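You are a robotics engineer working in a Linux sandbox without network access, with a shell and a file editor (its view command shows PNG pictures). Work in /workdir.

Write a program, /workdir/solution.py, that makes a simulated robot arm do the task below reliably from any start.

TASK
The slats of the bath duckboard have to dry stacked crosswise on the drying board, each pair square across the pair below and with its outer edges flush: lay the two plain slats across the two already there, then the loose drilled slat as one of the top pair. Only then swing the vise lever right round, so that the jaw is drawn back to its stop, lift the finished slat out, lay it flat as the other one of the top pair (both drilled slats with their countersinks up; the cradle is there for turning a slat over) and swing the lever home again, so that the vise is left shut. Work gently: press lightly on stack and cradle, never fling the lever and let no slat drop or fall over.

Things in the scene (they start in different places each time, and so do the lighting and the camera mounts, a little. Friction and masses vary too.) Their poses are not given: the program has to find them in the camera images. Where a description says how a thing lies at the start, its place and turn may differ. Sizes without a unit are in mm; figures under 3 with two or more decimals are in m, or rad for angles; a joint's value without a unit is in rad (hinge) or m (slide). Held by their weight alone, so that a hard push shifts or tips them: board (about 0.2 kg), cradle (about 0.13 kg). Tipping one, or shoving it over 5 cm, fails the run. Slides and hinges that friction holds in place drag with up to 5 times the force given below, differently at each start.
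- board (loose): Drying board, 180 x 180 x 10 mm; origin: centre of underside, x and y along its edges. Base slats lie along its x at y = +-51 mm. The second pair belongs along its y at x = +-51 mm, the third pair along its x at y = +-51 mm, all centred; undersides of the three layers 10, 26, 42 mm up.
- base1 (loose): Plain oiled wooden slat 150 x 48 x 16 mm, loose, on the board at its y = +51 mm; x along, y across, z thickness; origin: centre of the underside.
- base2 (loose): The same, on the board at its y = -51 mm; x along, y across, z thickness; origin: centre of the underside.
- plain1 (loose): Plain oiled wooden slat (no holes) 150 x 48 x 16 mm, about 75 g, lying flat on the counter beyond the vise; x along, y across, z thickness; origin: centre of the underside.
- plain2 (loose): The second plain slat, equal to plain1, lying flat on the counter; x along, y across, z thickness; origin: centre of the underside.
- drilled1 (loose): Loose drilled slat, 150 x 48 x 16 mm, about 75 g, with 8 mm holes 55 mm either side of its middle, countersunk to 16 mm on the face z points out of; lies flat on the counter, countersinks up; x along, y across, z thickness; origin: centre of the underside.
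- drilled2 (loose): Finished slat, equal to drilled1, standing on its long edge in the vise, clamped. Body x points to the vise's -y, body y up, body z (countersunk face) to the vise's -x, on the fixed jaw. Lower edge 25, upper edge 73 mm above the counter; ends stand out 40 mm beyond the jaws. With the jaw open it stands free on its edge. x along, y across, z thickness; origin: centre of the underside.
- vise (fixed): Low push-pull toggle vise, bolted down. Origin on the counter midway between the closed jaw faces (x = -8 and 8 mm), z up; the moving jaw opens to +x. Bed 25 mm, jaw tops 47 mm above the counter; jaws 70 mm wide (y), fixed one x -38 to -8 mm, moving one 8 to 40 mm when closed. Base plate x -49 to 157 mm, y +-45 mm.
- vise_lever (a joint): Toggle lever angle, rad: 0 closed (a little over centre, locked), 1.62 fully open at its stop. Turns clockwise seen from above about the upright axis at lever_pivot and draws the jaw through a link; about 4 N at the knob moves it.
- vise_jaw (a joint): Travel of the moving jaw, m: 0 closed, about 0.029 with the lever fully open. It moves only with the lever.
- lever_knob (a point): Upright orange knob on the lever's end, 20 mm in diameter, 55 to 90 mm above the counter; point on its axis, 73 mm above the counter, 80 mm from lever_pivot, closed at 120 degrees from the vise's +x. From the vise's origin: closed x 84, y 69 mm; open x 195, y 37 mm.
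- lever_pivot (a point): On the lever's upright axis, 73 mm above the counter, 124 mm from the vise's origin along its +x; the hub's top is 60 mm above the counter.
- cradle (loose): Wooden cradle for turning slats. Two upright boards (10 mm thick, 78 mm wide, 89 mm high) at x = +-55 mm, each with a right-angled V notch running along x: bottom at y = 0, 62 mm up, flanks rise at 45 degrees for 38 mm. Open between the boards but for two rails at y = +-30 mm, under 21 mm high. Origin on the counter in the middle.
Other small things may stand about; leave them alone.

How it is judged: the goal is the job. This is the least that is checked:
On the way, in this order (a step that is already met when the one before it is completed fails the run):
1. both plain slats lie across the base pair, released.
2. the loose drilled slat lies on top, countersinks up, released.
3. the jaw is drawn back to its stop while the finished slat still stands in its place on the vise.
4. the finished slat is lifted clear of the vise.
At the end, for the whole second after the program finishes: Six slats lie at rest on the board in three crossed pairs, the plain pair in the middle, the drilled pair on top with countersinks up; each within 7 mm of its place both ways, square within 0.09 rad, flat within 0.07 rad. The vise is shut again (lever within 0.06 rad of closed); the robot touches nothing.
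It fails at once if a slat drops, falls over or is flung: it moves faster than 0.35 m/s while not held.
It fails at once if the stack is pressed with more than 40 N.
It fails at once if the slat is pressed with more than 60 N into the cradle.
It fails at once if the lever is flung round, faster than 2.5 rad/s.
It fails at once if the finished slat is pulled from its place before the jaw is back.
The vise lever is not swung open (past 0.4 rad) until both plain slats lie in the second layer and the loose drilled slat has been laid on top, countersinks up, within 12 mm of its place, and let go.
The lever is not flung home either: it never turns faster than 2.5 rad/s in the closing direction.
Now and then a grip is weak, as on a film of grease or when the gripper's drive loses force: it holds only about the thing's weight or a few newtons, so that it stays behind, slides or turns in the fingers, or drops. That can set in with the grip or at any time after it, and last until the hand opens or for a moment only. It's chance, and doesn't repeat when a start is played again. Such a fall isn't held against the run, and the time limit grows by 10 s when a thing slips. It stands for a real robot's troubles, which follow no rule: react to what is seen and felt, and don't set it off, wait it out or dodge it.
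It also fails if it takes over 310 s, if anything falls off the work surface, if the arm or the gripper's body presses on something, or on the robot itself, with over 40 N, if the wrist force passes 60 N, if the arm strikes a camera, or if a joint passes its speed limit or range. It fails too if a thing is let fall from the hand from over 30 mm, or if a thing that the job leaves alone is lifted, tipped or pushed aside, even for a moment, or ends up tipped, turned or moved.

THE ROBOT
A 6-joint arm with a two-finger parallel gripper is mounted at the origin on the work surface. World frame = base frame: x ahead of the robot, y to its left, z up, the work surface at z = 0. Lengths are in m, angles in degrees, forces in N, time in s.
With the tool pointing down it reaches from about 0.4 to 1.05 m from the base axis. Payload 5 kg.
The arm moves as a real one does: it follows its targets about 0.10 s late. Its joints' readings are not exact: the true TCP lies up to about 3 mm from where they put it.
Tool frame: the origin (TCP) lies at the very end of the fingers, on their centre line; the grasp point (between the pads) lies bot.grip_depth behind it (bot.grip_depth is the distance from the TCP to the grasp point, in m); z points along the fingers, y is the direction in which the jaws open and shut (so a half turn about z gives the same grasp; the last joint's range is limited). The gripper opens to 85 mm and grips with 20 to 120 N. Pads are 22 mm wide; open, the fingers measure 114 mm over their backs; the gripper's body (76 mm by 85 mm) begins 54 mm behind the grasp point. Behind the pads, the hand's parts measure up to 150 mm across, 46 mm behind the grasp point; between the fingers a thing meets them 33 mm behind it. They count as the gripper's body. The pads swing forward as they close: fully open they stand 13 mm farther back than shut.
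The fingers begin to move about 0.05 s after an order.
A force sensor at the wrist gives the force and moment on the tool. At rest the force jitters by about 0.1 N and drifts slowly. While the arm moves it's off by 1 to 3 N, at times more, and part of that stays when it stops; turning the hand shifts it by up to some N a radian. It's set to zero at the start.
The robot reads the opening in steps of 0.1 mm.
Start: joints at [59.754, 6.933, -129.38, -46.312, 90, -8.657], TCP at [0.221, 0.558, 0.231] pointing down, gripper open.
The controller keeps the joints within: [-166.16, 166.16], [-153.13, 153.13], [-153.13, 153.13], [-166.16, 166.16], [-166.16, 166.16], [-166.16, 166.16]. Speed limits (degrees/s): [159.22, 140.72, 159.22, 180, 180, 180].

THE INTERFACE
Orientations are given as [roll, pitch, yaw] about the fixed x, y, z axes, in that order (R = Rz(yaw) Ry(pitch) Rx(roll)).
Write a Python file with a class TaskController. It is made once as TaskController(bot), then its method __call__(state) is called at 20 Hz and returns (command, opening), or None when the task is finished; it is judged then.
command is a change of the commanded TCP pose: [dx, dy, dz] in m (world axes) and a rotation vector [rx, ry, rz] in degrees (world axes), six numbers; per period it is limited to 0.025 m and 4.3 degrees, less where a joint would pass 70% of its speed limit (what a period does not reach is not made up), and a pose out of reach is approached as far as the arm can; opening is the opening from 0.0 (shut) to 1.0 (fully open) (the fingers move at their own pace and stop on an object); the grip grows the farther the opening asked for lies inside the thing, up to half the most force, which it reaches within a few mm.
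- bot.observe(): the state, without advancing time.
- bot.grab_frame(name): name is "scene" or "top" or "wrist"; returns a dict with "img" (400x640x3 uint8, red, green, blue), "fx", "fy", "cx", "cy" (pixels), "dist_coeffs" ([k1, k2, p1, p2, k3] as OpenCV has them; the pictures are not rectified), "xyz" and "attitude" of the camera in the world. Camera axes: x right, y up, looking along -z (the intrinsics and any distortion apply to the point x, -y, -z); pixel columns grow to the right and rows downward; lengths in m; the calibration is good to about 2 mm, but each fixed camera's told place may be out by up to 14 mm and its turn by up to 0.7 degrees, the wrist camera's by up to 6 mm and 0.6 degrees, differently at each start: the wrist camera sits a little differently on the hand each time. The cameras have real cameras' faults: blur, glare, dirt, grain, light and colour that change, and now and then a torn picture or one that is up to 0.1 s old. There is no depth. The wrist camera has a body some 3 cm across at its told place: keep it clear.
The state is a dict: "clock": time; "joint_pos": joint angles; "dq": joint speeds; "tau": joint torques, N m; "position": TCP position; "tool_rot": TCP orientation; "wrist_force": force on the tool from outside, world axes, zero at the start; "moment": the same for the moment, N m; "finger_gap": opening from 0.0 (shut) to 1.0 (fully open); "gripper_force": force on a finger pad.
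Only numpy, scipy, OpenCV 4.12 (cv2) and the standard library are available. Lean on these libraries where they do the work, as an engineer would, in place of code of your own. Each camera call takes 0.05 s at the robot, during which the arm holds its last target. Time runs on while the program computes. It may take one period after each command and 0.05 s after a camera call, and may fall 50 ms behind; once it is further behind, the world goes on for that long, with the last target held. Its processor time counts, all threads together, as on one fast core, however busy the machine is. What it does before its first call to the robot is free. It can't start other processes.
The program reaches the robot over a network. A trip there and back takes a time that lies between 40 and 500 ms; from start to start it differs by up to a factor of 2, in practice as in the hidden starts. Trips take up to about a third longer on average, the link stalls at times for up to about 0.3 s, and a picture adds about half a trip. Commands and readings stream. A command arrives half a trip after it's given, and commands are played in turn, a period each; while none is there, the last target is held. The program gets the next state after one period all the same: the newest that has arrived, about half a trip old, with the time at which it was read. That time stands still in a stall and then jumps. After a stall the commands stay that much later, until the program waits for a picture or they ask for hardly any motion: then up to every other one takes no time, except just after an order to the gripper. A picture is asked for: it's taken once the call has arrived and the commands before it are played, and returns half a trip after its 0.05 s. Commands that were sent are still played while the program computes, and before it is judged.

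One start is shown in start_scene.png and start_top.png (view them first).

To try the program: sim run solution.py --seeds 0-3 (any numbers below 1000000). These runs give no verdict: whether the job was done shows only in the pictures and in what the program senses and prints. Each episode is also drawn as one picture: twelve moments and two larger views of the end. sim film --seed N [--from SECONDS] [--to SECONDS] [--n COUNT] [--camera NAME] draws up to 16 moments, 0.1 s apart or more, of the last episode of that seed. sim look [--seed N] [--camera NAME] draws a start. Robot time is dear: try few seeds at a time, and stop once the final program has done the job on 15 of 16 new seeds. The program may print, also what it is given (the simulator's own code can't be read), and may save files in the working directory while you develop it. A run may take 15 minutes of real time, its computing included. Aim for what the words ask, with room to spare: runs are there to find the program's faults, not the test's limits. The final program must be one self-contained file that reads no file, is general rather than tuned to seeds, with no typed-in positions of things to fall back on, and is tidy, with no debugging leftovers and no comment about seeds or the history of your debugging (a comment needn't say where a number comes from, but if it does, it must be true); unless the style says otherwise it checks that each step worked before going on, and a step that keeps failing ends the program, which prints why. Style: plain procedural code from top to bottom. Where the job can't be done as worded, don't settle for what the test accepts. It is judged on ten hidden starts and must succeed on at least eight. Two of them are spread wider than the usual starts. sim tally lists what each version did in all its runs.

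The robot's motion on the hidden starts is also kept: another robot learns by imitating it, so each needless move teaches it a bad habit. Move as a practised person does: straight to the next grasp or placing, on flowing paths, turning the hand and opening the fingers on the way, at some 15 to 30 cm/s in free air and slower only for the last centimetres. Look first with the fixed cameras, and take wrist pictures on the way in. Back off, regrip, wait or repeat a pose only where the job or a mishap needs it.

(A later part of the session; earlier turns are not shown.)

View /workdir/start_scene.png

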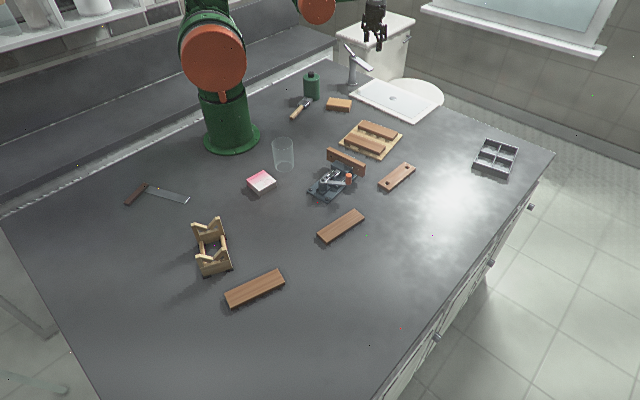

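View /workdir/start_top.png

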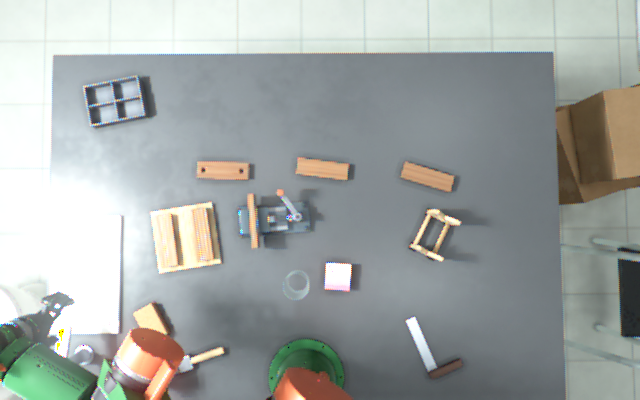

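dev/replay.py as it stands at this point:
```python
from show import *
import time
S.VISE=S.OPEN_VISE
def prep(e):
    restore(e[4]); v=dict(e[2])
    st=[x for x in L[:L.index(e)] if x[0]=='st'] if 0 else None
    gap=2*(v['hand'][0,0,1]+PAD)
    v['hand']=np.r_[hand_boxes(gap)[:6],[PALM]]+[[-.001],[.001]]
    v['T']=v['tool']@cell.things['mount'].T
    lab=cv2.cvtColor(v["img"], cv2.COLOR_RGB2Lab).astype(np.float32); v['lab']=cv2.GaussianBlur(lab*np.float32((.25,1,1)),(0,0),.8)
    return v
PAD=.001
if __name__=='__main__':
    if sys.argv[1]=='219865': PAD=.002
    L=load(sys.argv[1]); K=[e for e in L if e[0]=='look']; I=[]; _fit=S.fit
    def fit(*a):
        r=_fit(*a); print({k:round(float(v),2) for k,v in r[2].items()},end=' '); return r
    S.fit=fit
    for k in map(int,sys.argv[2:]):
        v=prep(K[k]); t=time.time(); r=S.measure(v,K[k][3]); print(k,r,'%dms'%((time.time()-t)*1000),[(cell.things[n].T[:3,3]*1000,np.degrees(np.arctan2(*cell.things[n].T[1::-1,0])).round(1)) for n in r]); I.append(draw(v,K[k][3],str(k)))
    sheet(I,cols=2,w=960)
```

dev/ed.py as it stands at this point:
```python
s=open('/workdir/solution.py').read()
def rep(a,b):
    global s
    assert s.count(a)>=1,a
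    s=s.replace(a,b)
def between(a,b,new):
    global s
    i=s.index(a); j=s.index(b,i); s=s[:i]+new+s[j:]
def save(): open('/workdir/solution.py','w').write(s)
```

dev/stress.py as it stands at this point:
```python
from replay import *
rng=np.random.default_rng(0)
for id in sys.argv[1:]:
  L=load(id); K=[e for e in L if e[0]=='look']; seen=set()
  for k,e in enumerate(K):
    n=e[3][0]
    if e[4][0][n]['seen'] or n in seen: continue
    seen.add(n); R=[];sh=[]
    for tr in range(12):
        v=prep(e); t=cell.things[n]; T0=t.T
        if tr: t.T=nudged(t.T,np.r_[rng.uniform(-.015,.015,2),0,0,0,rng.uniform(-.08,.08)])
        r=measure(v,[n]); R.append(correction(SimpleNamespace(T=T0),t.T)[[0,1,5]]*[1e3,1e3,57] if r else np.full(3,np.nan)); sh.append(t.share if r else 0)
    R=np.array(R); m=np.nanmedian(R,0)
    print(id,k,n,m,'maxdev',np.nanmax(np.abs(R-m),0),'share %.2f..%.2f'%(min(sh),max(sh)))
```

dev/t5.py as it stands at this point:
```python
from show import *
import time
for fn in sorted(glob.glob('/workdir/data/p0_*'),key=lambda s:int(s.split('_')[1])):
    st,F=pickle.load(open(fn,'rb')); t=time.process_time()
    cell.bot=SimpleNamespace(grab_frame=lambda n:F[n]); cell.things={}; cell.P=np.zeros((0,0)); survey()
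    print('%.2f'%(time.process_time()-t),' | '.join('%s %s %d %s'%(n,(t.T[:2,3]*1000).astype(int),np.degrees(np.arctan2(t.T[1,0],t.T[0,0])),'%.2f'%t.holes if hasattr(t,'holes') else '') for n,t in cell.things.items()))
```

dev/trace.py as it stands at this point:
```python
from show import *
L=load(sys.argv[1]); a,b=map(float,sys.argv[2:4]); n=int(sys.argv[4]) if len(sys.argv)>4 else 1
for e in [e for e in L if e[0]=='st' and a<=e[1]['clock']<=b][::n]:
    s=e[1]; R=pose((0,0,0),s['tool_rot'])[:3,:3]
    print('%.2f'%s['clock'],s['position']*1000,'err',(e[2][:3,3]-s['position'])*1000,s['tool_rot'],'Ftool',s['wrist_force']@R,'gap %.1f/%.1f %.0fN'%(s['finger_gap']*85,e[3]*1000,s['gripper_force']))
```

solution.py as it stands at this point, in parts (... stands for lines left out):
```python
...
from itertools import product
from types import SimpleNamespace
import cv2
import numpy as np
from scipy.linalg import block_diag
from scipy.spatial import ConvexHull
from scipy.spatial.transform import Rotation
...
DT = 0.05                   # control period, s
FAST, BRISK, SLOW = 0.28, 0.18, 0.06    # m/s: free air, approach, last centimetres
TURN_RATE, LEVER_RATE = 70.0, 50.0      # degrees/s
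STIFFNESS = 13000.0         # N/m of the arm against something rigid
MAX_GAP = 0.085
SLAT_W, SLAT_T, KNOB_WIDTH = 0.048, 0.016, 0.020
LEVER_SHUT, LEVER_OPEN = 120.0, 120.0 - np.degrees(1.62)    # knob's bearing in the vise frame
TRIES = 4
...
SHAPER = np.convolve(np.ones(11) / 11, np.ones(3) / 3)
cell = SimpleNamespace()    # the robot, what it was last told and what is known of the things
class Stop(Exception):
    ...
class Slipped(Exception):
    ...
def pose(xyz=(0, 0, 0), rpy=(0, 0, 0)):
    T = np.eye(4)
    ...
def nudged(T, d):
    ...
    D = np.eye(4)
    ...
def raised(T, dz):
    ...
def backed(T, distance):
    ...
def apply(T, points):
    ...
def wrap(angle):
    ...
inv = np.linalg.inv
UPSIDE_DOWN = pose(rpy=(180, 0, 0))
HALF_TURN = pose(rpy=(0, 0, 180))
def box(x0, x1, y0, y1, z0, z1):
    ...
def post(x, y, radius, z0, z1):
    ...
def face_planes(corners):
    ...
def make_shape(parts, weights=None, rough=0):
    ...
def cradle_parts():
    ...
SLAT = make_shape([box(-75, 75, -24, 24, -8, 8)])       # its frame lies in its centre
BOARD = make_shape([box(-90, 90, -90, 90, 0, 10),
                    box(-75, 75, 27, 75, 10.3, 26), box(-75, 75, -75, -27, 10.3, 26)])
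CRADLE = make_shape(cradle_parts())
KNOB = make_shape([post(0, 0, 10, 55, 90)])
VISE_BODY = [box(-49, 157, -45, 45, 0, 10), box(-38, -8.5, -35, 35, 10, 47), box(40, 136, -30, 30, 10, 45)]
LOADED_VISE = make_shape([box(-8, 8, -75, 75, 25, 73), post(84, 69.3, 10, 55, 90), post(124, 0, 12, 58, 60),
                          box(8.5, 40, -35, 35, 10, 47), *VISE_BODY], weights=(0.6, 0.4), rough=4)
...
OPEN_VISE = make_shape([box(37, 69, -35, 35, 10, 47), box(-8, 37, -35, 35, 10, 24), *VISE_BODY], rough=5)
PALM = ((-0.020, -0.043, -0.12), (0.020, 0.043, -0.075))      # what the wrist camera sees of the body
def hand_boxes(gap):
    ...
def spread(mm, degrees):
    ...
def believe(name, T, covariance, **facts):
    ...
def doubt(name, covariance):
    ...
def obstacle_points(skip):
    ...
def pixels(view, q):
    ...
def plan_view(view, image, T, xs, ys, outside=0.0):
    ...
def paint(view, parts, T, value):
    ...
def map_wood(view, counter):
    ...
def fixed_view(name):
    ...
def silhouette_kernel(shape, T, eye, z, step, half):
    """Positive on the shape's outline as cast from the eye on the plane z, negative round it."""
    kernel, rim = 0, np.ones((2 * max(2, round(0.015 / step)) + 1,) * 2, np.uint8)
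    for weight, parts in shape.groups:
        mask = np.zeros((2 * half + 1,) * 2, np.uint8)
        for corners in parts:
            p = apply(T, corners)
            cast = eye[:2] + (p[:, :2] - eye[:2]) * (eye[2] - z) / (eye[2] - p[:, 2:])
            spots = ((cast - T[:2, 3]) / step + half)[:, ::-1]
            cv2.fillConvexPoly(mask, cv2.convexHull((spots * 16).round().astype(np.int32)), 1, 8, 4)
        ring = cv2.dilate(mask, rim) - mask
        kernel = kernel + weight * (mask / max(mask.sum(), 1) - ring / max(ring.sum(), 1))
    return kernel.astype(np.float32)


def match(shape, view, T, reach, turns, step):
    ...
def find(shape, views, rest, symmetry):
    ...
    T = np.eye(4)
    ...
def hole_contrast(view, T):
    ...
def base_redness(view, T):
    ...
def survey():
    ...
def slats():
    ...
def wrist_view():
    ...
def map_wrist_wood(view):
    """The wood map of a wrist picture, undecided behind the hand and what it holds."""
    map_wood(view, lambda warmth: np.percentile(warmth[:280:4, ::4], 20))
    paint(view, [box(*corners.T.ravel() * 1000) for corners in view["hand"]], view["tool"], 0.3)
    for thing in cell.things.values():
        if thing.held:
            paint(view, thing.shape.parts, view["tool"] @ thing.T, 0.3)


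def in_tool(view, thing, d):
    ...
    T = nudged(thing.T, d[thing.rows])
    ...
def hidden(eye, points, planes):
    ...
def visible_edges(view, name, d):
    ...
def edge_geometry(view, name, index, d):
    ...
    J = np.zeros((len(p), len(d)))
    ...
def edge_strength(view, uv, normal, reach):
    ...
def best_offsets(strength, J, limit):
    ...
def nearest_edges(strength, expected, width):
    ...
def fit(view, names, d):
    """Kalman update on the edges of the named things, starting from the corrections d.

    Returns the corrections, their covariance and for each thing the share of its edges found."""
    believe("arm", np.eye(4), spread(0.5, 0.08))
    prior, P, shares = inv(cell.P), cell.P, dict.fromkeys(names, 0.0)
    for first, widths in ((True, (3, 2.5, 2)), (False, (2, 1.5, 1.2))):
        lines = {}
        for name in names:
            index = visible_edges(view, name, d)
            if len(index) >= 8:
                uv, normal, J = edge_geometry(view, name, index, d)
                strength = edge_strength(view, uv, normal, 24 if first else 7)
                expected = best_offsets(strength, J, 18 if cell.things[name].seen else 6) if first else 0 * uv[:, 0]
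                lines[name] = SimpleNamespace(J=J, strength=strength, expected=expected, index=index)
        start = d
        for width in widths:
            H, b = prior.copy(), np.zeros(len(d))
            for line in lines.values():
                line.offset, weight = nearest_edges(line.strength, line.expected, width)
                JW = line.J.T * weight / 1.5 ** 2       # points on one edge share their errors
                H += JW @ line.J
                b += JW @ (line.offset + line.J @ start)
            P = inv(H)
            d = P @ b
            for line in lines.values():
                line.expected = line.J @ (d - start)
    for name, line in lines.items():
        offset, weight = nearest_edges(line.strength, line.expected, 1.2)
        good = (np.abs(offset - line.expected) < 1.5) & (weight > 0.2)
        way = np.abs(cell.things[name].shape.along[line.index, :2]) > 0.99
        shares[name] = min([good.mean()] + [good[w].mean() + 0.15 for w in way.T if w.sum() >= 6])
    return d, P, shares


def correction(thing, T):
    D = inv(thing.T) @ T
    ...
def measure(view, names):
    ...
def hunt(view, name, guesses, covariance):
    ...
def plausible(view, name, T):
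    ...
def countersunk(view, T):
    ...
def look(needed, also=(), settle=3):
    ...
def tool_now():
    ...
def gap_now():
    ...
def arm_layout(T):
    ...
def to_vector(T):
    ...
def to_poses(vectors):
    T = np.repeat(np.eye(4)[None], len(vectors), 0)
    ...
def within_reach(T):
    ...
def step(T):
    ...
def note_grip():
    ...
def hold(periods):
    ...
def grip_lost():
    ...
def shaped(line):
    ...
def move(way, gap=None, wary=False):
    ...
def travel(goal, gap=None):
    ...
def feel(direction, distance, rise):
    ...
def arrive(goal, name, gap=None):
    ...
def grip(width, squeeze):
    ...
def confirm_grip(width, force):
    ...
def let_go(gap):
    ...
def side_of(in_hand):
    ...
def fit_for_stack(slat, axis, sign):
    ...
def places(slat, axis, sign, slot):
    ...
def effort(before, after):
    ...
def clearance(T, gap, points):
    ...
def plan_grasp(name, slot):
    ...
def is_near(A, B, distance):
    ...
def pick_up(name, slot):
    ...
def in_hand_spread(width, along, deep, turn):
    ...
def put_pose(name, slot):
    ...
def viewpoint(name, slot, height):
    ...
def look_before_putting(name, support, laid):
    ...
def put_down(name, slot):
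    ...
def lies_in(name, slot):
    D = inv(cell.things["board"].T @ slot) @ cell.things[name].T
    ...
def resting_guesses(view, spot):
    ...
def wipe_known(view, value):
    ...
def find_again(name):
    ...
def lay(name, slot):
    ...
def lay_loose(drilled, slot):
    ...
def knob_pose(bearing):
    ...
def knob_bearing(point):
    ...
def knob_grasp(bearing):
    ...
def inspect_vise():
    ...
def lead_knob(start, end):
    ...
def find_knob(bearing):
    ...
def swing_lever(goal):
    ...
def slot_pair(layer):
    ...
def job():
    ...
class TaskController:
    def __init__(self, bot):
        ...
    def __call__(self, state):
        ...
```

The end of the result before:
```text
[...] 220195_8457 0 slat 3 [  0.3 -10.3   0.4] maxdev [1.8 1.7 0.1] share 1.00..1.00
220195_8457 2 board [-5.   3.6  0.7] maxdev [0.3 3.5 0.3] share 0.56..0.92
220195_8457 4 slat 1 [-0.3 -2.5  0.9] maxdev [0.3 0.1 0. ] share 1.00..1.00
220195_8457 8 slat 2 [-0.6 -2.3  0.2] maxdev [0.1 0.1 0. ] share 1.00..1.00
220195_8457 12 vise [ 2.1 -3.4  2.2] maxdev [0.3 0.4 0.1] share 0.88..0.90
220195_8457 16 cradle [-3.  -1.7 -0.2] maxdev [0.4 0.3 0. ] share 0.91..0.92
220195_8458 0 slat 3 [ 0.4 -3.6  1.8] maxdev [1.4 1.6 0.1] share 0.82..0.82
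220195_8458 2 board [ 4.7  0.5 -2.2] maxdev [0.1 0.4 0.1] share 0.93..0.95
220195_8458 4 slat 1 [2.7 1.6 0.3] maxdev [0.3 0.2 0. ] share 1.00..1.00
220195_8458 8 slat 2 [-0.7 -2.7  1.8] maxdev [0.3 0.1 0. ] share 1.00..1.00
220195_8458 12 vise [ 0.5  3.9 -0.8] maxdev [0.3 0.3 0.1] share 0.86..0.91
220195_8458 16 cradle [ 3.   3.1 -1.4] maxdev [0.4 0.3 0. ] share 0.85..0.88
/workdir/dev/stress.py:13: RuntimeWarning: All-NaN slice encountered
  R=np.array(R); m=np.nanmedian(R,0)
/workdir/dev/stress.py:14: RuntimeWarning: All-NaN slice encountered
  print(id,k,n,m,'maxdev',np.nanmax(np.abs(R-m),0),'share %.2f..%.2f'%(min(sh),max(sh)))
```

```bash
cd /workdir/dev; cat > t9.py <<'E'
from replay import *
I=[]
for id in ('220450_13808','220450_13809','220450_13811','220450_13814'):
    L=load(id); K=[e for e in L if e[0]=='look']; v=prep(K[3]); map_wrist_wood(v); t=cell.things['board']
    sc,T=match(BOARD,v,t.T,.035,np.arange(-10,11,2.5),.0025); print(sc,correction(t,T)*1000); t.T=T
    v['img']=np.dstack([(v['wood']*255).astype(np.uint8)]*3); I.append(draw(v,['board'],''))
sheet(I,cols=2,w=640)
E
python3 t9.py
```

View /workdir/m.png

```text
0.36341268 [ -0.9  12.5   0.    0.    0.  -43.6]
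0.34935555 [ 3.4 15.4  0.   0.   0.  -0. ]
0.3741632 [-3.9 15.3  0.   0.   0.  43.6]
0.3755023 [  7.1 -16.8   0.    0.    0.   -0. ]
```

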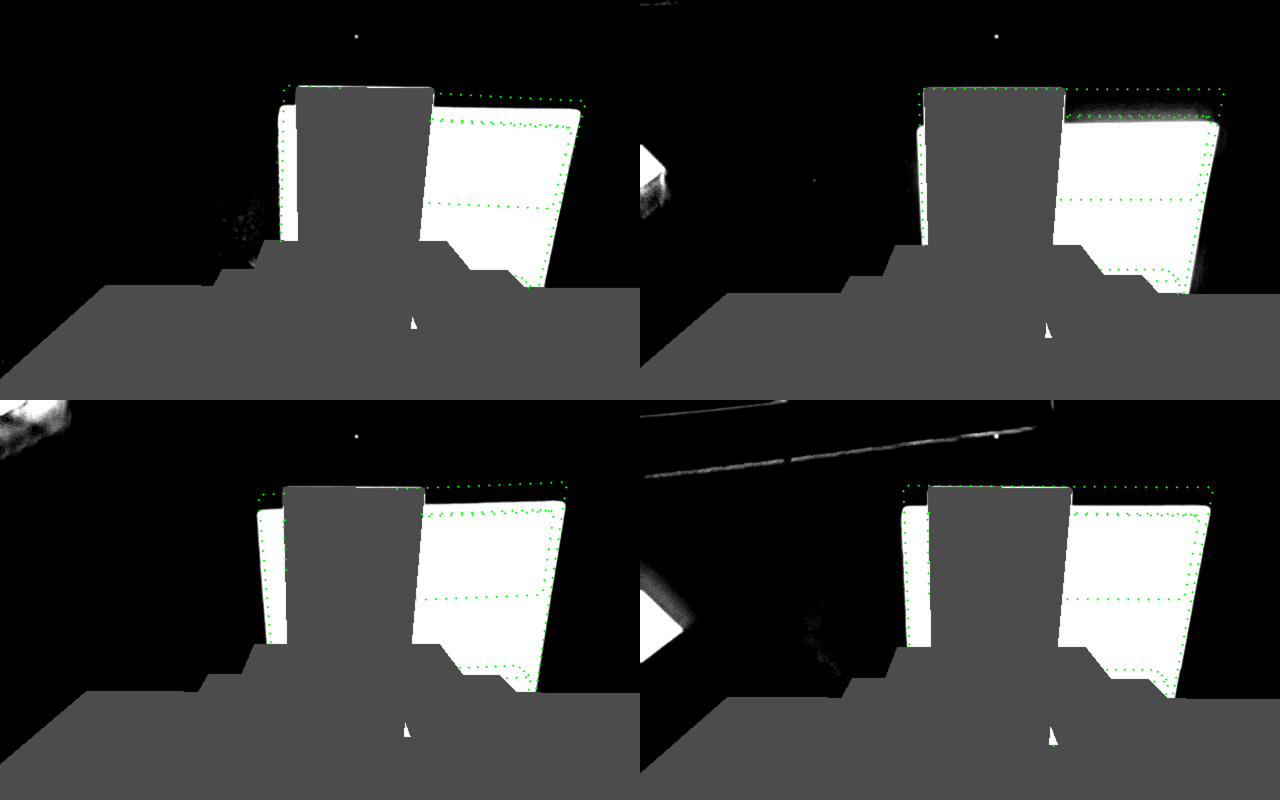

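```bash
cd /workdir/dev; python3 - <<'E'
from ed import *
rep('''        ring = cv2.dilate(mask, rim) - mask
        kernel = kernel + weight * (mask / max(mask.sum(), 1) - ring / max(ring.sum(), 1))''','''        inner, outer = mask - cv2.erode(mask, rim), cv2.dilate(mask, rim) - mask
        kernel = kernel + weight * (inner / max(inner.sum(), 1) - outer / max(outer.sum(), 1))''')
rep("Positive on the shape's outline as cast from the eye on the plane z, negative round it.","Positive just inside the shape's outline as cast from the eye on the plane z, negative outside.")
rep('view["tool"], 0.3)','view["tool"], 0.5)'); rep('@ thing.T, 0.3)','@ thing.T, 0.5)')
rep("else 6) if","else 8) if")
save()
E
python3 stress.py 220450_13808 220450_13809 220450_13811 220450_13814 220195_8457 220195_8458 | grep -v "slat"; python3 t5.py | cut -c1-200; python3 trace.py 220450_13808 36.5 49 2
```

```text
220450_13808 3 board [-0.1  3.3 -0.4] maxdev [0.1 0.5 0. ] share 0.89..0.93
220450_13808 15 vise [ 1.1  4.1 -1.3] maxdev [0.3 0.3 0.1] share 0.85..0.88
220450_13808 20 cradle [-5.3  1.4 -0.3] maxdev [0.2 0.3 0. ] share 0.90..0.91
220450_13809 3 board [ 3.7 -5.7  0.7] maxdev [0. 0. 0.] share 0.00..0.98
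220450_13811 3 board [-5.6  4.2  1.9] maxdev [0.2 0.5 0. ] share 0.96..0.96
220450_13814 3 board [ 7.  -5.   0.4] maxdev [0.2 0.5 0. ] share 0.87..0.89
220195_8457 2 board [-5.   3.7  0.7] maxdev [0.1 0.3 0. ] share 0.92..0.92
220195_8457 12 vise [ 2.1 -3.4  2.2] maxdev [0.3 0.4 0.1] share 0.88..0.90
220195_8457 16 cradle [-3.  -1.7 -0.2] maxdev [0.4 0.3 0. ] share 0.91..0.92
220195_8458 2 board [ 4.7  0.5 -2.2] maxdev [0.1 0.4 0.1] share 0.93..0.93
220195_8458 12 vise [ 0.5  3.9 -0.8] maxdev [0.3 0.3 0.1] share 0.86..0.91
220195_8458 16 cradle [ 3.   3.1 -1.4] maxdev [0.4 0.3 0. ] share 0.85..0.88
1.25 board [458 369] 10  | cradle [ 425 -375] 131  | slat 1 [592  59] 115 0.45 | slat 2 [ 579 -239] 91 0.00 | slat 3 [637 292] 83 0.02 | vise [476  26] -94 
1.22 board [431 305] 171  | cradle [ 375 -308] 137  | slat 1 [612 242] 97 0.00 | slat 2 [648  17] 89 0.49 | slat 3 [ 617 -163] 93 -0.01 | vise [462  92] -97 
1.22 board [382 384] -4  | cradle [ 452 -312] 135  | slat 1 [ 620 -277] 100 -0.00 | slat 2 [662 217] 83 0.46 | slat 3 [669 -72] 93 -0.04 | vise [550 -12] -90 
1.24 board [477 350] 171  | cradle [ 477 -407] 131  | slat 1 [ 592 -332] 92 -0.00 | slat 2 [ 692 -117] 89 0.51 | slat 3 [649 281] 88 -0.00 | vise [491  24] -90 
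1.24 board [469 272] -4  | cradle [ 399 -260] 135  | slat 1 [565 -52] 86 0.49 | slat 2 [ 539 -242] 107 0.00 | slat 3 [632 232] 75 0.01 | vise [442  95] -99 
1.23 board [420 217] 2  | cradle [ 452 -359] 138  | slat 1 [715 -72] 98 0.51 | slat 2 [ 590 -170] 97 -0.01 | slat 3 [668 196] 80 0.01 | vise [459  -2] -94 
1.31 board [435 285] 5  | cradle [ 485 -325] 146  | slat 1 [ 627 -190] 105 0.01 | slat 2 [720 -97] 79 0.53 | slat 3 [678 207] 69 0.01 | vise [495  71] -88 
1.25 board [397 404] 173  | cradle [ 502 -419] 158  | slat 1 [ 550 -234] 66 0.48 | slat 2 [689  96] 72 -0.00 | slat 3 [637 221] 75 0.02 | vise [496 150] -82 
1.27 board [446 239] 7  | cradle [ 482 -270] 160  | slat 1 [ 629 -327] 83 0.02 | slat 2 [710 -62] 103 -0.00 | slat 3 [626 247] 68 0.50 | vise [557  42] -86 
1.27 board [462 351] -5  | cradle [ 366 -406] 139  | slat 1 [ 609 -266] 88 -0.00 | slat 2 [716 -26] 94 0.49 | slat 3 [639 305] 109 -0.01 | vise [536  17] -82 
1.25 board [537 407] 173  | cradle [ 362 -225] 131  | slat 1 [657 262] 59 0.47 | slat 2 [ 679 -135] 79 -0.00 | slat 3 [ 614 -327] 86 -0.00 | vise [518 -11] -90 
1.21 board [405 355] 169  | cradle [ 439 -429] 120  | slat 1 [ 565 -305] 59 0.37 | slat 2 [563  53] 112 -0.00 | slat 3 [564 325] 86 0.01 | vise [435 129] -90 
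1.31 board [467 395] 173  | cradle [ 480 -347] 133  | slat 1 [ 580 -187] 115 0.01 | slat 2 [624 295] 107 0.02 | slat 3 [689  88] 98 0.43 | vise [452 172] -95 
1.26 board [503 381] 8  | cradle [ 434 -427] 138  | slat 1 [665 154] 59 0.50 | slat 2 [ 582 -355] 100 -0.03 | slat 3 [704 -95] 75 0.00 | vise [525  37] -94 
1.28 board [444 289] 169  | cradle [ 459 -310] 146  | slat 1 [647 -70] 55 0.49 | slat 2 [669 207] 83 0.03 | slat 3 [ 634 -262] 105 0.00 | vise [464  98] -83 
1.21 board [426 218] -4  | cradle [ 432 -430] 139  | slat 1 [677 175] 109 0.44 | slat 2 [ 610 -364] 68 0.02 | slat 3 [697 -80] 92 0.02 | vise [581 -34] -94 
36.51 [478.2 330.5  47.9] err [-0.1 -5.1 21.2] [179.9  -0.   -4.3] Ftool [1.7 0.3 0.1] gap 66.0/66.0 0N
36.62 [478.1 330.3  51.7] err [  0.6 -13.9  27.7] [179.9   0.   -4.3] Ftool [1.2 0.6 0.2] gap 66.0/45.0 0N
36.73 [477.8 329.3  59.9] err [  1.8 -26.9  30.3] [179.9   0.   -4.3] Ftool [1.  0.3 0.4] gap 66.0/45.0 0N
36.82 [478.5 325.9  69.9] err [  2.3 -42.4  30.2] [179.9  -0.1  -3.8] Ftool [1.4 0.7 0.4] gap 61.4/45.0 0N
36.92 [479.6 317.5  81.4] err [  2.7 -57.8  26.7] [180.   -0.2  -3. ] Ftool [ 1.2  0.1 -0.4] gap 46.7/45.0 0N
37.02 [480.6 303.7  92.6] err [  3.4 -70.8  22.2] [-180.    -0.3   -1.8] Ftool [ 1.3  0.2 -0.6] gap 45.1/45.0 0N
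37.12 [482.1 285.  103.1] err [  3.7 -79.2  18.3] [-180.    -0.3   -0.1] Ftool [ 1.9 -0.  -0.2] gap 45.1/45.0 0N
37.19 [483.4 267.7 109.9] err [  4.1 -89.   18.1] [-180.    -0.4    1.5] Ftool [ 1.1  0.1 -1.1] gap 45.1/45.0 0N
37.19 [483.4 267.7 109.9] err [   5.9 -116.2   24.7] [-180.    -0.4    1.5] Ftool [ 1.1  0.1 -1.1] gap 45.1/45.0 0N
37.19 [483.4 267.7 109.9] err [   7.6 -143.3   31.3] [-180.    -0.4    1.5] Ftool [ 1.1  0.1 -1.1] gap 45.1/45.0 0N
37.52 [487.9 203.5 127.6] err [   4.9 -106.2   20.2] [180.   -0.6   6.1] Ftool [ 1.7  1.3 -1.4] gap 45.1/45.0 0N
37.62 [487.5 200.7 125.5] err [   6.9 -129.4   28.7] [179.9  -0.3   7.5] Ftool [ 0.8 -2.7 -0.1] gap 45.1/45.0 0N
37.71 [487.1 181.4 125. ] err [   8.8 -132.    34.5] [179.9   0.3   9.9] Ftool [ 1.1 -1.4  0.3] gap 45.1/45.0 0N
37.81 [488.  152.6 131.5] err [   9.  -120.4   32.1] [180.    0.4  12. ] Ftool [ 0.4  0.1 -0.1] gap 45.1/45.0 0N
37.92 [491.  122.2 141.8] err [   6.8 -102.1   24.8] [179.9   0.1  14.4] Ftool [ 1.1 -0.4 -0.4] gap 45.1/45.0 0N
38.02 [493.7  95.1 149.8] err [  4.5 -82.2  18.5] [179.9  -0.1  16.8] Ftool [ 0.6  0.1 -0.7] gap 45.1/45.0 0N
38.11 [495.5  71.5 155.7] err [  2.9 -61.1  13.3] [179.9  -0.1  18.8] Ftool [0.5 0.7 0.1] gap 45.1/45.0 0N
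38.22 [497.1  47.7 161.5] err [  1.3 -37.5   7.5] [179.9  -0.1  20.7] Ftool [0.6 1.8 0. ] gap 45.1/45.0 0N
38.32 [497.4  31.2 165. ] err [  1. -21.   4.] [179.9  -0.1  22.1] Ftool [1.3 2.  0.2] gap 45.1/45.0 0N
38.83 [498.3  11.4 169.1] err [ 0.1 -1.2 -1.1] [-180.   -0.   24.] Ftool [0.4 0.6 0.2] gap 45.1/45.0 0N
38.92 [498.3  11.4 169. ] err [ 0.2 -1.4 -5.2] [-180.   -0.   24.] Ftool [0.4 0.4 0.2] gap 45.1/45.0 0N
39.03 [498.3  11.1 169. ] err [  0.5  -1.5 -12.6] [-180.   -0.   24.] Ftool [0.6 0.5 0.2] gap 45.1/45.0 0N
39.14 [499.1  10.7 169.3] err [  0.1  -1.6 -23.4] [179.9  -0.1  24. ] Ftool [ 0.5  0.7 -0.4] gap 45.1/45.0 0N
39.24 [501.1  10.  167.8] err [ -1.6  -1.5 -35.3] [179.7  -0.4  23.9] Ftool [ 0.8  0.3 -1.2] gap 45.1/45.0 0N
39.33 [501.7   9.6 162.3] err [ -1.8  -1.6 -44.3] [179.7  -0.5  23.8] Ftool [ 0.6  0.6 -0.7] gap 45.1/45.0 0N
39.42 [501.4   9.1 151.1] err [ -1.3  -1.6 -46.6] [179.8  -0.4  23.5] Ftool [ 0.3  1.1 -1. ] gap 45.1/45.0 0N
39.54 [501.3   8.6 135. ] err [ -1.   -1.2 -41.8] [179.9  -0.3  23.3] Ftool [ 1.1  0.1 -0.9] gap 45.1/45.0 0N
39.62 [501.1   8.2 122. ] err [ -0.7  -0.9 -37.7] [179.9  -0.2  23.1] Ftool [ 1.9  0.1 -0.1] gap 45.1/45.0 0N
39.73 [499.4   8.  104.5] err [  0.9  -0.8 -26.3] [-179.9    0.1   22.9] Ftool [ 0.8  0.2 -0.4] gap 45.1/45.0 0N
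39.83 [497.6   8.   90.8] err [  2.7  -0.8 -16.6] [-179.7    0.4   22.7] Ftool [0.7 0.7 0.6] gap 45.1/45.0 0N
39.93 [497.4   8.   81.1] err [ 3.  -0.7 -9.8] [-179.7    0.4   22.7] Ftool [ 1.   0.9 -0.5] gap 45.1/45.0 0N
40.03 [497.6   8.   74.8] err [ 2.7 -0.7 -5.3] [-179.7    0.4   22.7] Ftool [0.8 0.3 0.1] gap 45.1/45.0 0N
40.14 [498.8   7.8  72.3] err [ 1.5 -0.5 -3.4] [-179.8    0.2   22.7] Ftool [1.1 0.7 0.3] gap 45.1/45.0 0N
40.24 [500.4   7.5  72. ] err [-0.1 -0.2 -3.2] [-180.    -0.1   22.7] Ftool [ 0.9  0.8 -0.2] gap 45.1/19.0 0N
40.32 [501.    7.4  71.6] err [-0.7 -0.1 -2.7] [180.   -0.2  22.7] Ftool [ 1.   0.7 -0.4] gap 45.1/19.0 0N
40.43 [500.9   7.4  70.3] err [-0.6 -0.2 -1.4] [180.   -0.1  22.6] Ftool [ 0.7  0.8 -0.1] gap 45.1/19.0 0N
40.52 [500.7   7.4  69.7] err [-0.3 -0.2 -0.9] [180.   -0.1  22.6] Ftool [0.8 0.9 0.2] gap 35.4/19.0 0N
40.63 [500.7   7.4  69.8] err [-0.4 -0.2 -1. ] [180.   -0.1  22.6] Ftool [ 0.8 12.5 -2.1] gap 19.9/19.0 6N
40.73 [500.9   7.1  69.9] err [-0.1 -0.8 -1.1] [179.9  -0.1  22.6] Ftool [-2.5  5.9  3.3] gap 19.3/19.0 15N
40.84 [500.9   7.1  69.9] err [ 0.6 -2.8 -1.1] [179.9  -0.1  22.6] Ftool [-2.5  6.1  3.4] gap 19.3/19.0 15N
40.93 [500.9   7.1  69.9] err [ 1.7 -6.  -1.1] [179.9  -0.1  22.5] Ftool [-1.8  4.9  3. ] gap 19.3/19.0 15N
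41.04 [501.    6.8  69.9] err [  2.9 -10.1  -1.1] [-180.    -0.1   21.8] Ftool [-2.3 -1.9 -0.5] gap 19.3/19.0 16N
41.13 [501.7   5.2  69.8] err [  3.5 -14.2  -1. ] [-180.    -0.1   20.5] Ftool [-3.  -1.4 -3.1] gap 19.3/19.0 16N
41.23 [502.9   2.   69.8] err [  3.2 -17.5  -1. ] [-180.    -0.1   18.1] Ftool [-6.1 -0.7 -5.6] gap 19.3/19.0 16N
41.33 [504.3  -2.4  69.8] err [  2.2 -19.9  -1. ] [-180.    -0.1   14.9] Ftool [-5.4  0.1 -6. ] gap 19.3/19.0 16N
41.43 [505.6  -7.9  69.9] err [  0.7 -21.1  -1. ] [-180.    -0.1   10.8] Ftool [-4.3 -0.4 -4.6] gap 19.3/19.0 16N
41.54 [506.7 -15.   69.9] err [ -1.2 -20.7  -1. ] [-180.    -0.2    5.8] Ftool [-3.3 -0.8 -4.4] gap 19.3/19.0 16N
41.63 [507.2 -21.2  69.9] err [ -3.  -21.1  -1.1] [-180.    -0.2    1.4] Ftool [-1.4 -1.5 -2. ] gap 19.3/19.0 16N
41.74 [507.1 -28.5  70. ] err [ -4.8 -20.3  -1.1] [-179.9   -0.2   -3.9] Ftool [ 1.7 -1.7 -0.1] gap 19.3/19.0 16N
41.83 [506.7 -34.7  69.9] err [ -6.7 -20.4  -1.1] [-179.9   -0.1   -8.3] Ftool [-5.2 -1.3 -1.3] gap 19.3/19.0 16N
41.93 [505.8 -41.4  69.8] err [ -8.8 -19.8  -0.9] [-179.9   -0.1  -13.1] Ftool [-12.9  -2.6 -12.5] gap 19.3/19.0 17N
42.03 [504.1 -47.9  69.8] err [-10.6 -19.1  -0.8] [-179.9   -0.1  -18. ] Ftool [-11.4  -2.2 -13.6] gap 19.3/19.0 17N
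42.13 [501.9 -54.2  69.7] err [-12.4 -18.2  -0.7] [-179.9   -0.1  -22.8] Ftool [-10.2  -1.4 -16.2] gap 19.3/19.0 17N
42.23 [499.2 -60.4  69.8] err [-14.  -17.1  -0.6] [-179.9   -0.1  -27.6] Ftool [ -6.1  -1.9 -12.3] gap 19.3/19.0 17N
42.34 [495.6 -66.7  69.9] err [-15.2 -15.5  -0.7] [-179.9   -0.1  -32.9] Ftool [ 0.8 -2.4 -3.8] gap 19.3/19.0 16N
42.43 [492.1 -71.9  70. ] err [-16.8 -14.7  -0.8] [-179.9   -0.1  -37.3] Ftool [ 5.2 -3.2  2.1] gap 19.3/19.0 15N
42.53 [487.9 -77.1  70. ] err [-17.9 -13.3  -0.9] [-179.9   -0.1  -42.2] Ftool [ 8.5 -4.5  6. ] gap 19.3/19.0 15N
42.62 [483.6 -81.7  70.1] err [-18.7 -11.8  -1. ] [-179.9   -0.1  -46.6] Ftool [11.7 -5.4  8.8] gap 19.3/19.0 15N
42.73 [478.2 -86.6  70.1] err [-17.3  -9.   -1. ] [-179.8   -0.1  -51.9] Ftool [14.5 -5.8  9.9] gap 19.3/19.0 15N
42.83 [472.9 -90.7  70.1] err [-15.   -6.4  -1.1] [-179.9   -0.1  -56.6] Ftool [16.4 -5.5 11.2] gap 19.3/19.0 15N
42.93 [467.8 -94.1  70.1] err [-11.9  -3.9  -1.2] [-179.9   -0.1  -60.8] Ftool [18.7 -6.5  9.7] gap 19.3/19.0 15N
43.02 [463.9 -96.4  70.1] err [-8.8 -2.1 -1.2] [-179.9   -0.1  -63.9] Ftool [18.2 -7.1  8.4] gap 19.3/19.0 15N
43.13 [460.4 -98.1  70.1] err [-5.4 -0.4 -1.2] [-179.9   -0.1  -66.7] Ftool [17.  -5.7  7.2] gap 19.3/19.0 15N
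43.23 [458.4 -99.1  70.1] err [-3.3  0.6 -1.2] [-179.9   -0.1  -68.3] Ftool [16.8 -6.1  6.7] gap 19.3/19.0 15N
43.33 [457.4 -99.5  70.1] err [-2.5  1.  -1.2] [-179.9   -0.1  -69.1] Ftool [15.1 -6.3  7. ] gap 19.3/19.0 15N
43.43 [457.2 -99.6  70.1] err [-2.5  1.  -1.2] [-179.9   -0.1  -69.2] Ftool [14.3 -6.   7.4] gap 19.3/19.0 15N
43.53 [457.2 -99.6  70. ] err [-2.5  1.  -1.2] [-179.9   -0.1  -69.3] Ftool [14.2 -5.6  7.1] gap 19.3/19.0 15N
43.63 [457.2 -99.6  70.1] err [-2.5  1.  -1.2] [-179.9   -0.1  -69.3] Ftool [13.9 -5.8  9.1] gap 19.3/19.0 15N
43.73 [457.1 -99.6  70.1] err [-2.5  1.  -1.2] [-179.9   -0.1  -69.3] Ftool [15.8 -6.2  9.9] gap 19.3/19.0 15N
43.83 [457.1 -99.7  70.1] err [-2.5  1.  -1.2] [-179.9   -0.1  -69.3] Ftool [15.2 -6.3  9.7] gap 19.3/19.0 15N
43.93 [457.1 -99.7  70.1] err [-2.5  1.  -1.2] [-179.9   -0.1  -69.3] Ftool [15.5 -6.   9.4] gap 19.3/19.0 15N
44.03 [457.1 -99.7  70.1] err [-2.5  1.  -1.2] [-179.9   -0.1  -69.3] Ftool [15.2 -6.2  9.9] gap 19.3/19.0 15N
44.13 [457.  -99.7  70.1] err [-2.5  1.  -1.2] [-179.9   -0.1  -69.3] Ftool [15.7 -6.5 10.1] gap 19.3/19.0 15N
44.23 [457.  -99.7  70.1] err [-2.5  1.  -1.2] [-179.9   -0.1  -69.3] Ftool [15.6 -6.6 10.1] gap 19.3/19.0 15N
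44.34 [457.  -99.7  70.1] err [-2.5  1.  -1.2] [-179.9   -0.1  -69.3] Ftool [15.5 -6.2 10.3] gap 19.3/19.0 15N
44.43 [456.9 -99.7  70.1] err [-2.5  1.  -1.2] [-179.9   -0.1  -69.3] Ftool [15.7 -6.6 10.3] gap 19.3/19.0 15N
44.53 [456.8 -99.8  70.1] err [-2.5  1.  -1.2] [-179.9   -0.1  -69.3] Ftool [16.  -6.7 10.4] gap 19.3/19.0 15N
44.63 [456.8 -99.8  70.1] err [-2.5  1.  -1.2] [-179.9   -0.1  -69.3] Ftool [15.3 -6.7 10.3] gap 19.3/19.0 15N
44.74 [456.8 -99.8  70.1] err [-2.5  1.  -1.2] [-179.9   -0.2  -69.3] Ftool [15.3 -6.5 10.8] gap 19.3/19.0 15N
44.83 [456.8 -99.8  70.1] err [-2.5  1.  -1.2] [-179.9   -0.2  -69.3] Ftool [16.  -6.7 10.6] gap 19.3/19.0 15N
44.93 [456.7 -99.8  70.1] err [-2.5  1.  -1.2] [-179.9   -0.1  -69.3] Ftool [15.7 -6.9 10.6] gap 19.3/19.0 15N
45.02 [456.7 -99.8  70.1] err [-2.5  1.  -1.2] [-179.9   -0.1  -69.3] Ftool [15.8 -7.  10.6] gap 19.3/19.0 15N
45.13 [456.7 -99.8  70.1] err [-2.5  1.  -1.2] [-179.9   -0.1  -69.3] Ftool [15.5 -6.9 10.9] gap 19.3/19.0 15N
45.23 [456.7 -99.8  70.1] err [-2.5  1.  -1.2] [-179.9   -0.2  -69.3] Ftool [16.  -7.  10.8] gap 19.3/19.0 15N
45.33 [456.6 -99.9  70.1] err [-2.5  1.  -1.2] [-179.9   -0.1  -69.3] Ftool [15.8 -7.1 10.6] gap 19.3/19.0 15N
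45.43 [456.6 -99.9  70.1] err [-2.5  1.  -1.2] [-179.9   -0.1  -69.3] Ftool [15.4 -7.  10.9] gap 19.3/19.0 15N
45.54 [456.6 -99.9  70.1] err [-2.5  1.  -1.2] [-179.9   -0.2  -69.3] Ftool [15.2 -7.  11.2] gap 19.3/19.0 15N
45.62 [456.6 -99.9  70.1] err [-2.5  1.  -1.2] [-179.9   -0.2  -69.3] Ftool [16.  -7.3 10.9] gap 19.3/19.0 15N
45.73 [456.5 -99.9  70.1] err [-2.5  1.  -1.2] [-179.9   -0.2  -69.3] Ftool [15.8 -7.5 10.8] gap 19.3/19.0 15N
45.83 [456.5 -99.9  70.1] err [-2.5  1.  -1.2] [-179.9   -0.2  -69.3] Ftool [15.5 -7.5 10.9] gap 19.3/19.0 15N
45.93 [456.5 -99.9  70.1] err [-2.5  1.  -1.2] [-179.9   -0.2  -69.3] Ftool [15.4 -7.3 11.3] gap 19.3/19.0 15N
46.03 [456.5 -99.9  70.1] err [-2.5  1.  -1.2] [-179.9   -0.2  -69.3] Ftool [16.3 -7.3 11.3] gap 19.3/19.0 15N
46.14 [456.4 -99.9  70.1] err [-2.5  1.  -1.2] [-179.9   -0.2  -69.3] Ftool [16.1 -7.5 11.1] gap 19.3/19.0 15N
46.23 [456.4 -99.9  70.1] err [-2.5  1.  -1.2] [-179.9   -0.2  -69.3] Ftool [15.6 -7.5 11.1] gap 19.3/19.0 15N
46.34 [456.4 -99.9  70.1] err [-2.5  1.  -1.2] [-179.9   -0.2  -69.3] Ftool [15.7 -7.3 11.3] gap 19.3/19.0 15N
46.42 [456.4 -99.9  70.1] err [-2.5  1.  -1.2] [-179.9   -0.2  -69.3] Ftool [16.  -7.6 11.5] gap 19.3/19.0 15N
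46.53 [ 456.3 -100.    70.1] err [-2.5  1.  -1.2] [-179.9   -0.2  -69.4] Ftool [16.3 -7.5 11.4] gap 19.3/19.0 15N
46.64 [ 456.3 -100.    70.1] err [-2.5  1.  -1.2] [-179.9   -0.2  -69.4] Ftool [15.9 -7.7 11.3] gap 19.3/40.0 15N
46.73 [ 456.3 -100.    70.1] err [-2.5  1.  -1.2] [-179.9   -0.2  -69.4] Ftool [16.  -7.7 11.2] gap 19.3/40.0 15N
46.84 [ 456.3 -100.    70.1] err [-2.5  1.  -1.2] [-179.9   -0.2  -69.4] Ftool [15.4 -7.3 12. ] gap 19.3/40.0 15N
47.23 [454.1 -99.   69.2] err [-0.3  0.   0.4] [-180.    -0.   -69.2] Ftool [ 2.4 -0.9 -0. ] gap 40.0/40.0 0N
47.34 [454.1 -98.9  69.2] err [-0.2 -0.   3.3] [180.   -0.  -69.2] Ftool [ 2.4 -0.9 -0. ] gap 40.0/40.0 0N
47.43 [454.  -98.9  69.3] err [-0.2 -0.   9.2] [-180.    -0.   -69.2] Ftool [ 2.1 -1.1  0.1] gap 40.0/40.0 0N
47.52 [453.9 -98.9  69.8] err [ 0.1  0.8 17.4] [180.    0.  -69.2] Ftool [ 2.2 -0.9 -0.1] gap 40.0/40.0 0N
47.63 [452.9 -98.4  71.6] err [ 1.7  4.5 25.3] [179.8   0.2 -69.2] Ftool [ 2.3 -0.5  0.5] gap 40.0/33.6 0N
47.73 [453.  -98.2  77.2] err [ 3.  12.6 29.9] [179.8   0.1 -69.2] Ftool [ 2.8 -1.1  0.7] gap 40.0/33.6 0N
47.83 [453.4 -97.5  85.6] err [ 4.2 24.1 30.8] [179.9   0.1 -68.9] Ftool [ 2.2 -0.2  0.4] gap 40.0/33.6 0N
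47.92 [454.3 -94.7  95.4] err [ 4.9 37.6 28.2] [180.    0.  -67.8] Ftool [ 2.9 -1.   0.4] gap 33.8/33.6 0N
48.03 [456.3 -87.  107.7] err [ 4.6 50.3 20.6] [-179.9   -0.1  -65.2] Ftool [ 3.4 -1.2 -0.1] gap 33.6/33.6 0N
48.13 [458.5 -75.4 118.5] err [ 3.4 61.1 13.3] [-179.8   -0.2  -61.4] Ftool [ 2.7 -0.6 -0. ] gap 33.6/33.6 0N
48.23 [461.  -59.6 127.3] err [ 0.9 67.8  7.9] [-179.7   -0.4  -56.4] Ftool [ 3.2 -0.3 -1.3] gap 33.6/33.6 0N
48.33 [462.9 -39.7 132.9] err [-2.2 70.4  5.7] [-179.7   -0.5  -50.2] Ftool [ 3.4 -0.3 -0.5] gap 33.6/33.6 0N
48.43 [463.5 -17.1 135.5] err [-4.7 69.   6.2] [-179.8   -0.4  -43.3] Ftool [1.9 1.3 1.2] gap 33.6/33.6 0N
48.53 [462.8   6.  137.3] err [-5.9 63.2  7.1] [-179.9   -0.2  -36.3] Ftool [ 1.9  0.8 -0.4] gap 33.6/33.6 0N
48.63 [461.3  28.7 140. ] err [-6.3 53.8  6.4] [-179.9   -0.2  -29.3] Ftool [ 1.8  0.9 -0.3] gap 33.6/33.6 0N
48.73 [459.3  48.4 143. ] err [-5.8 43.2  4.9] [-180.    -0.2  -23.2] Ftool [2.3 0.1 0.5] gap 33.6/33.6 0N
48.83 [456.7  66.8 145.8] err [-4.1 29.8  2.9] [-180.    -0.2  -17.5] Ftool [ 1.4  0.9 -1.1] gap 33.6/33.6 0N
48.93 [454.3  82.  148. ] err [-2.  16.1  0.8] [-180.    -0.2  -12.8] Ftool [0.9 1.  0.6] gap 33.6/33.6 0N
```

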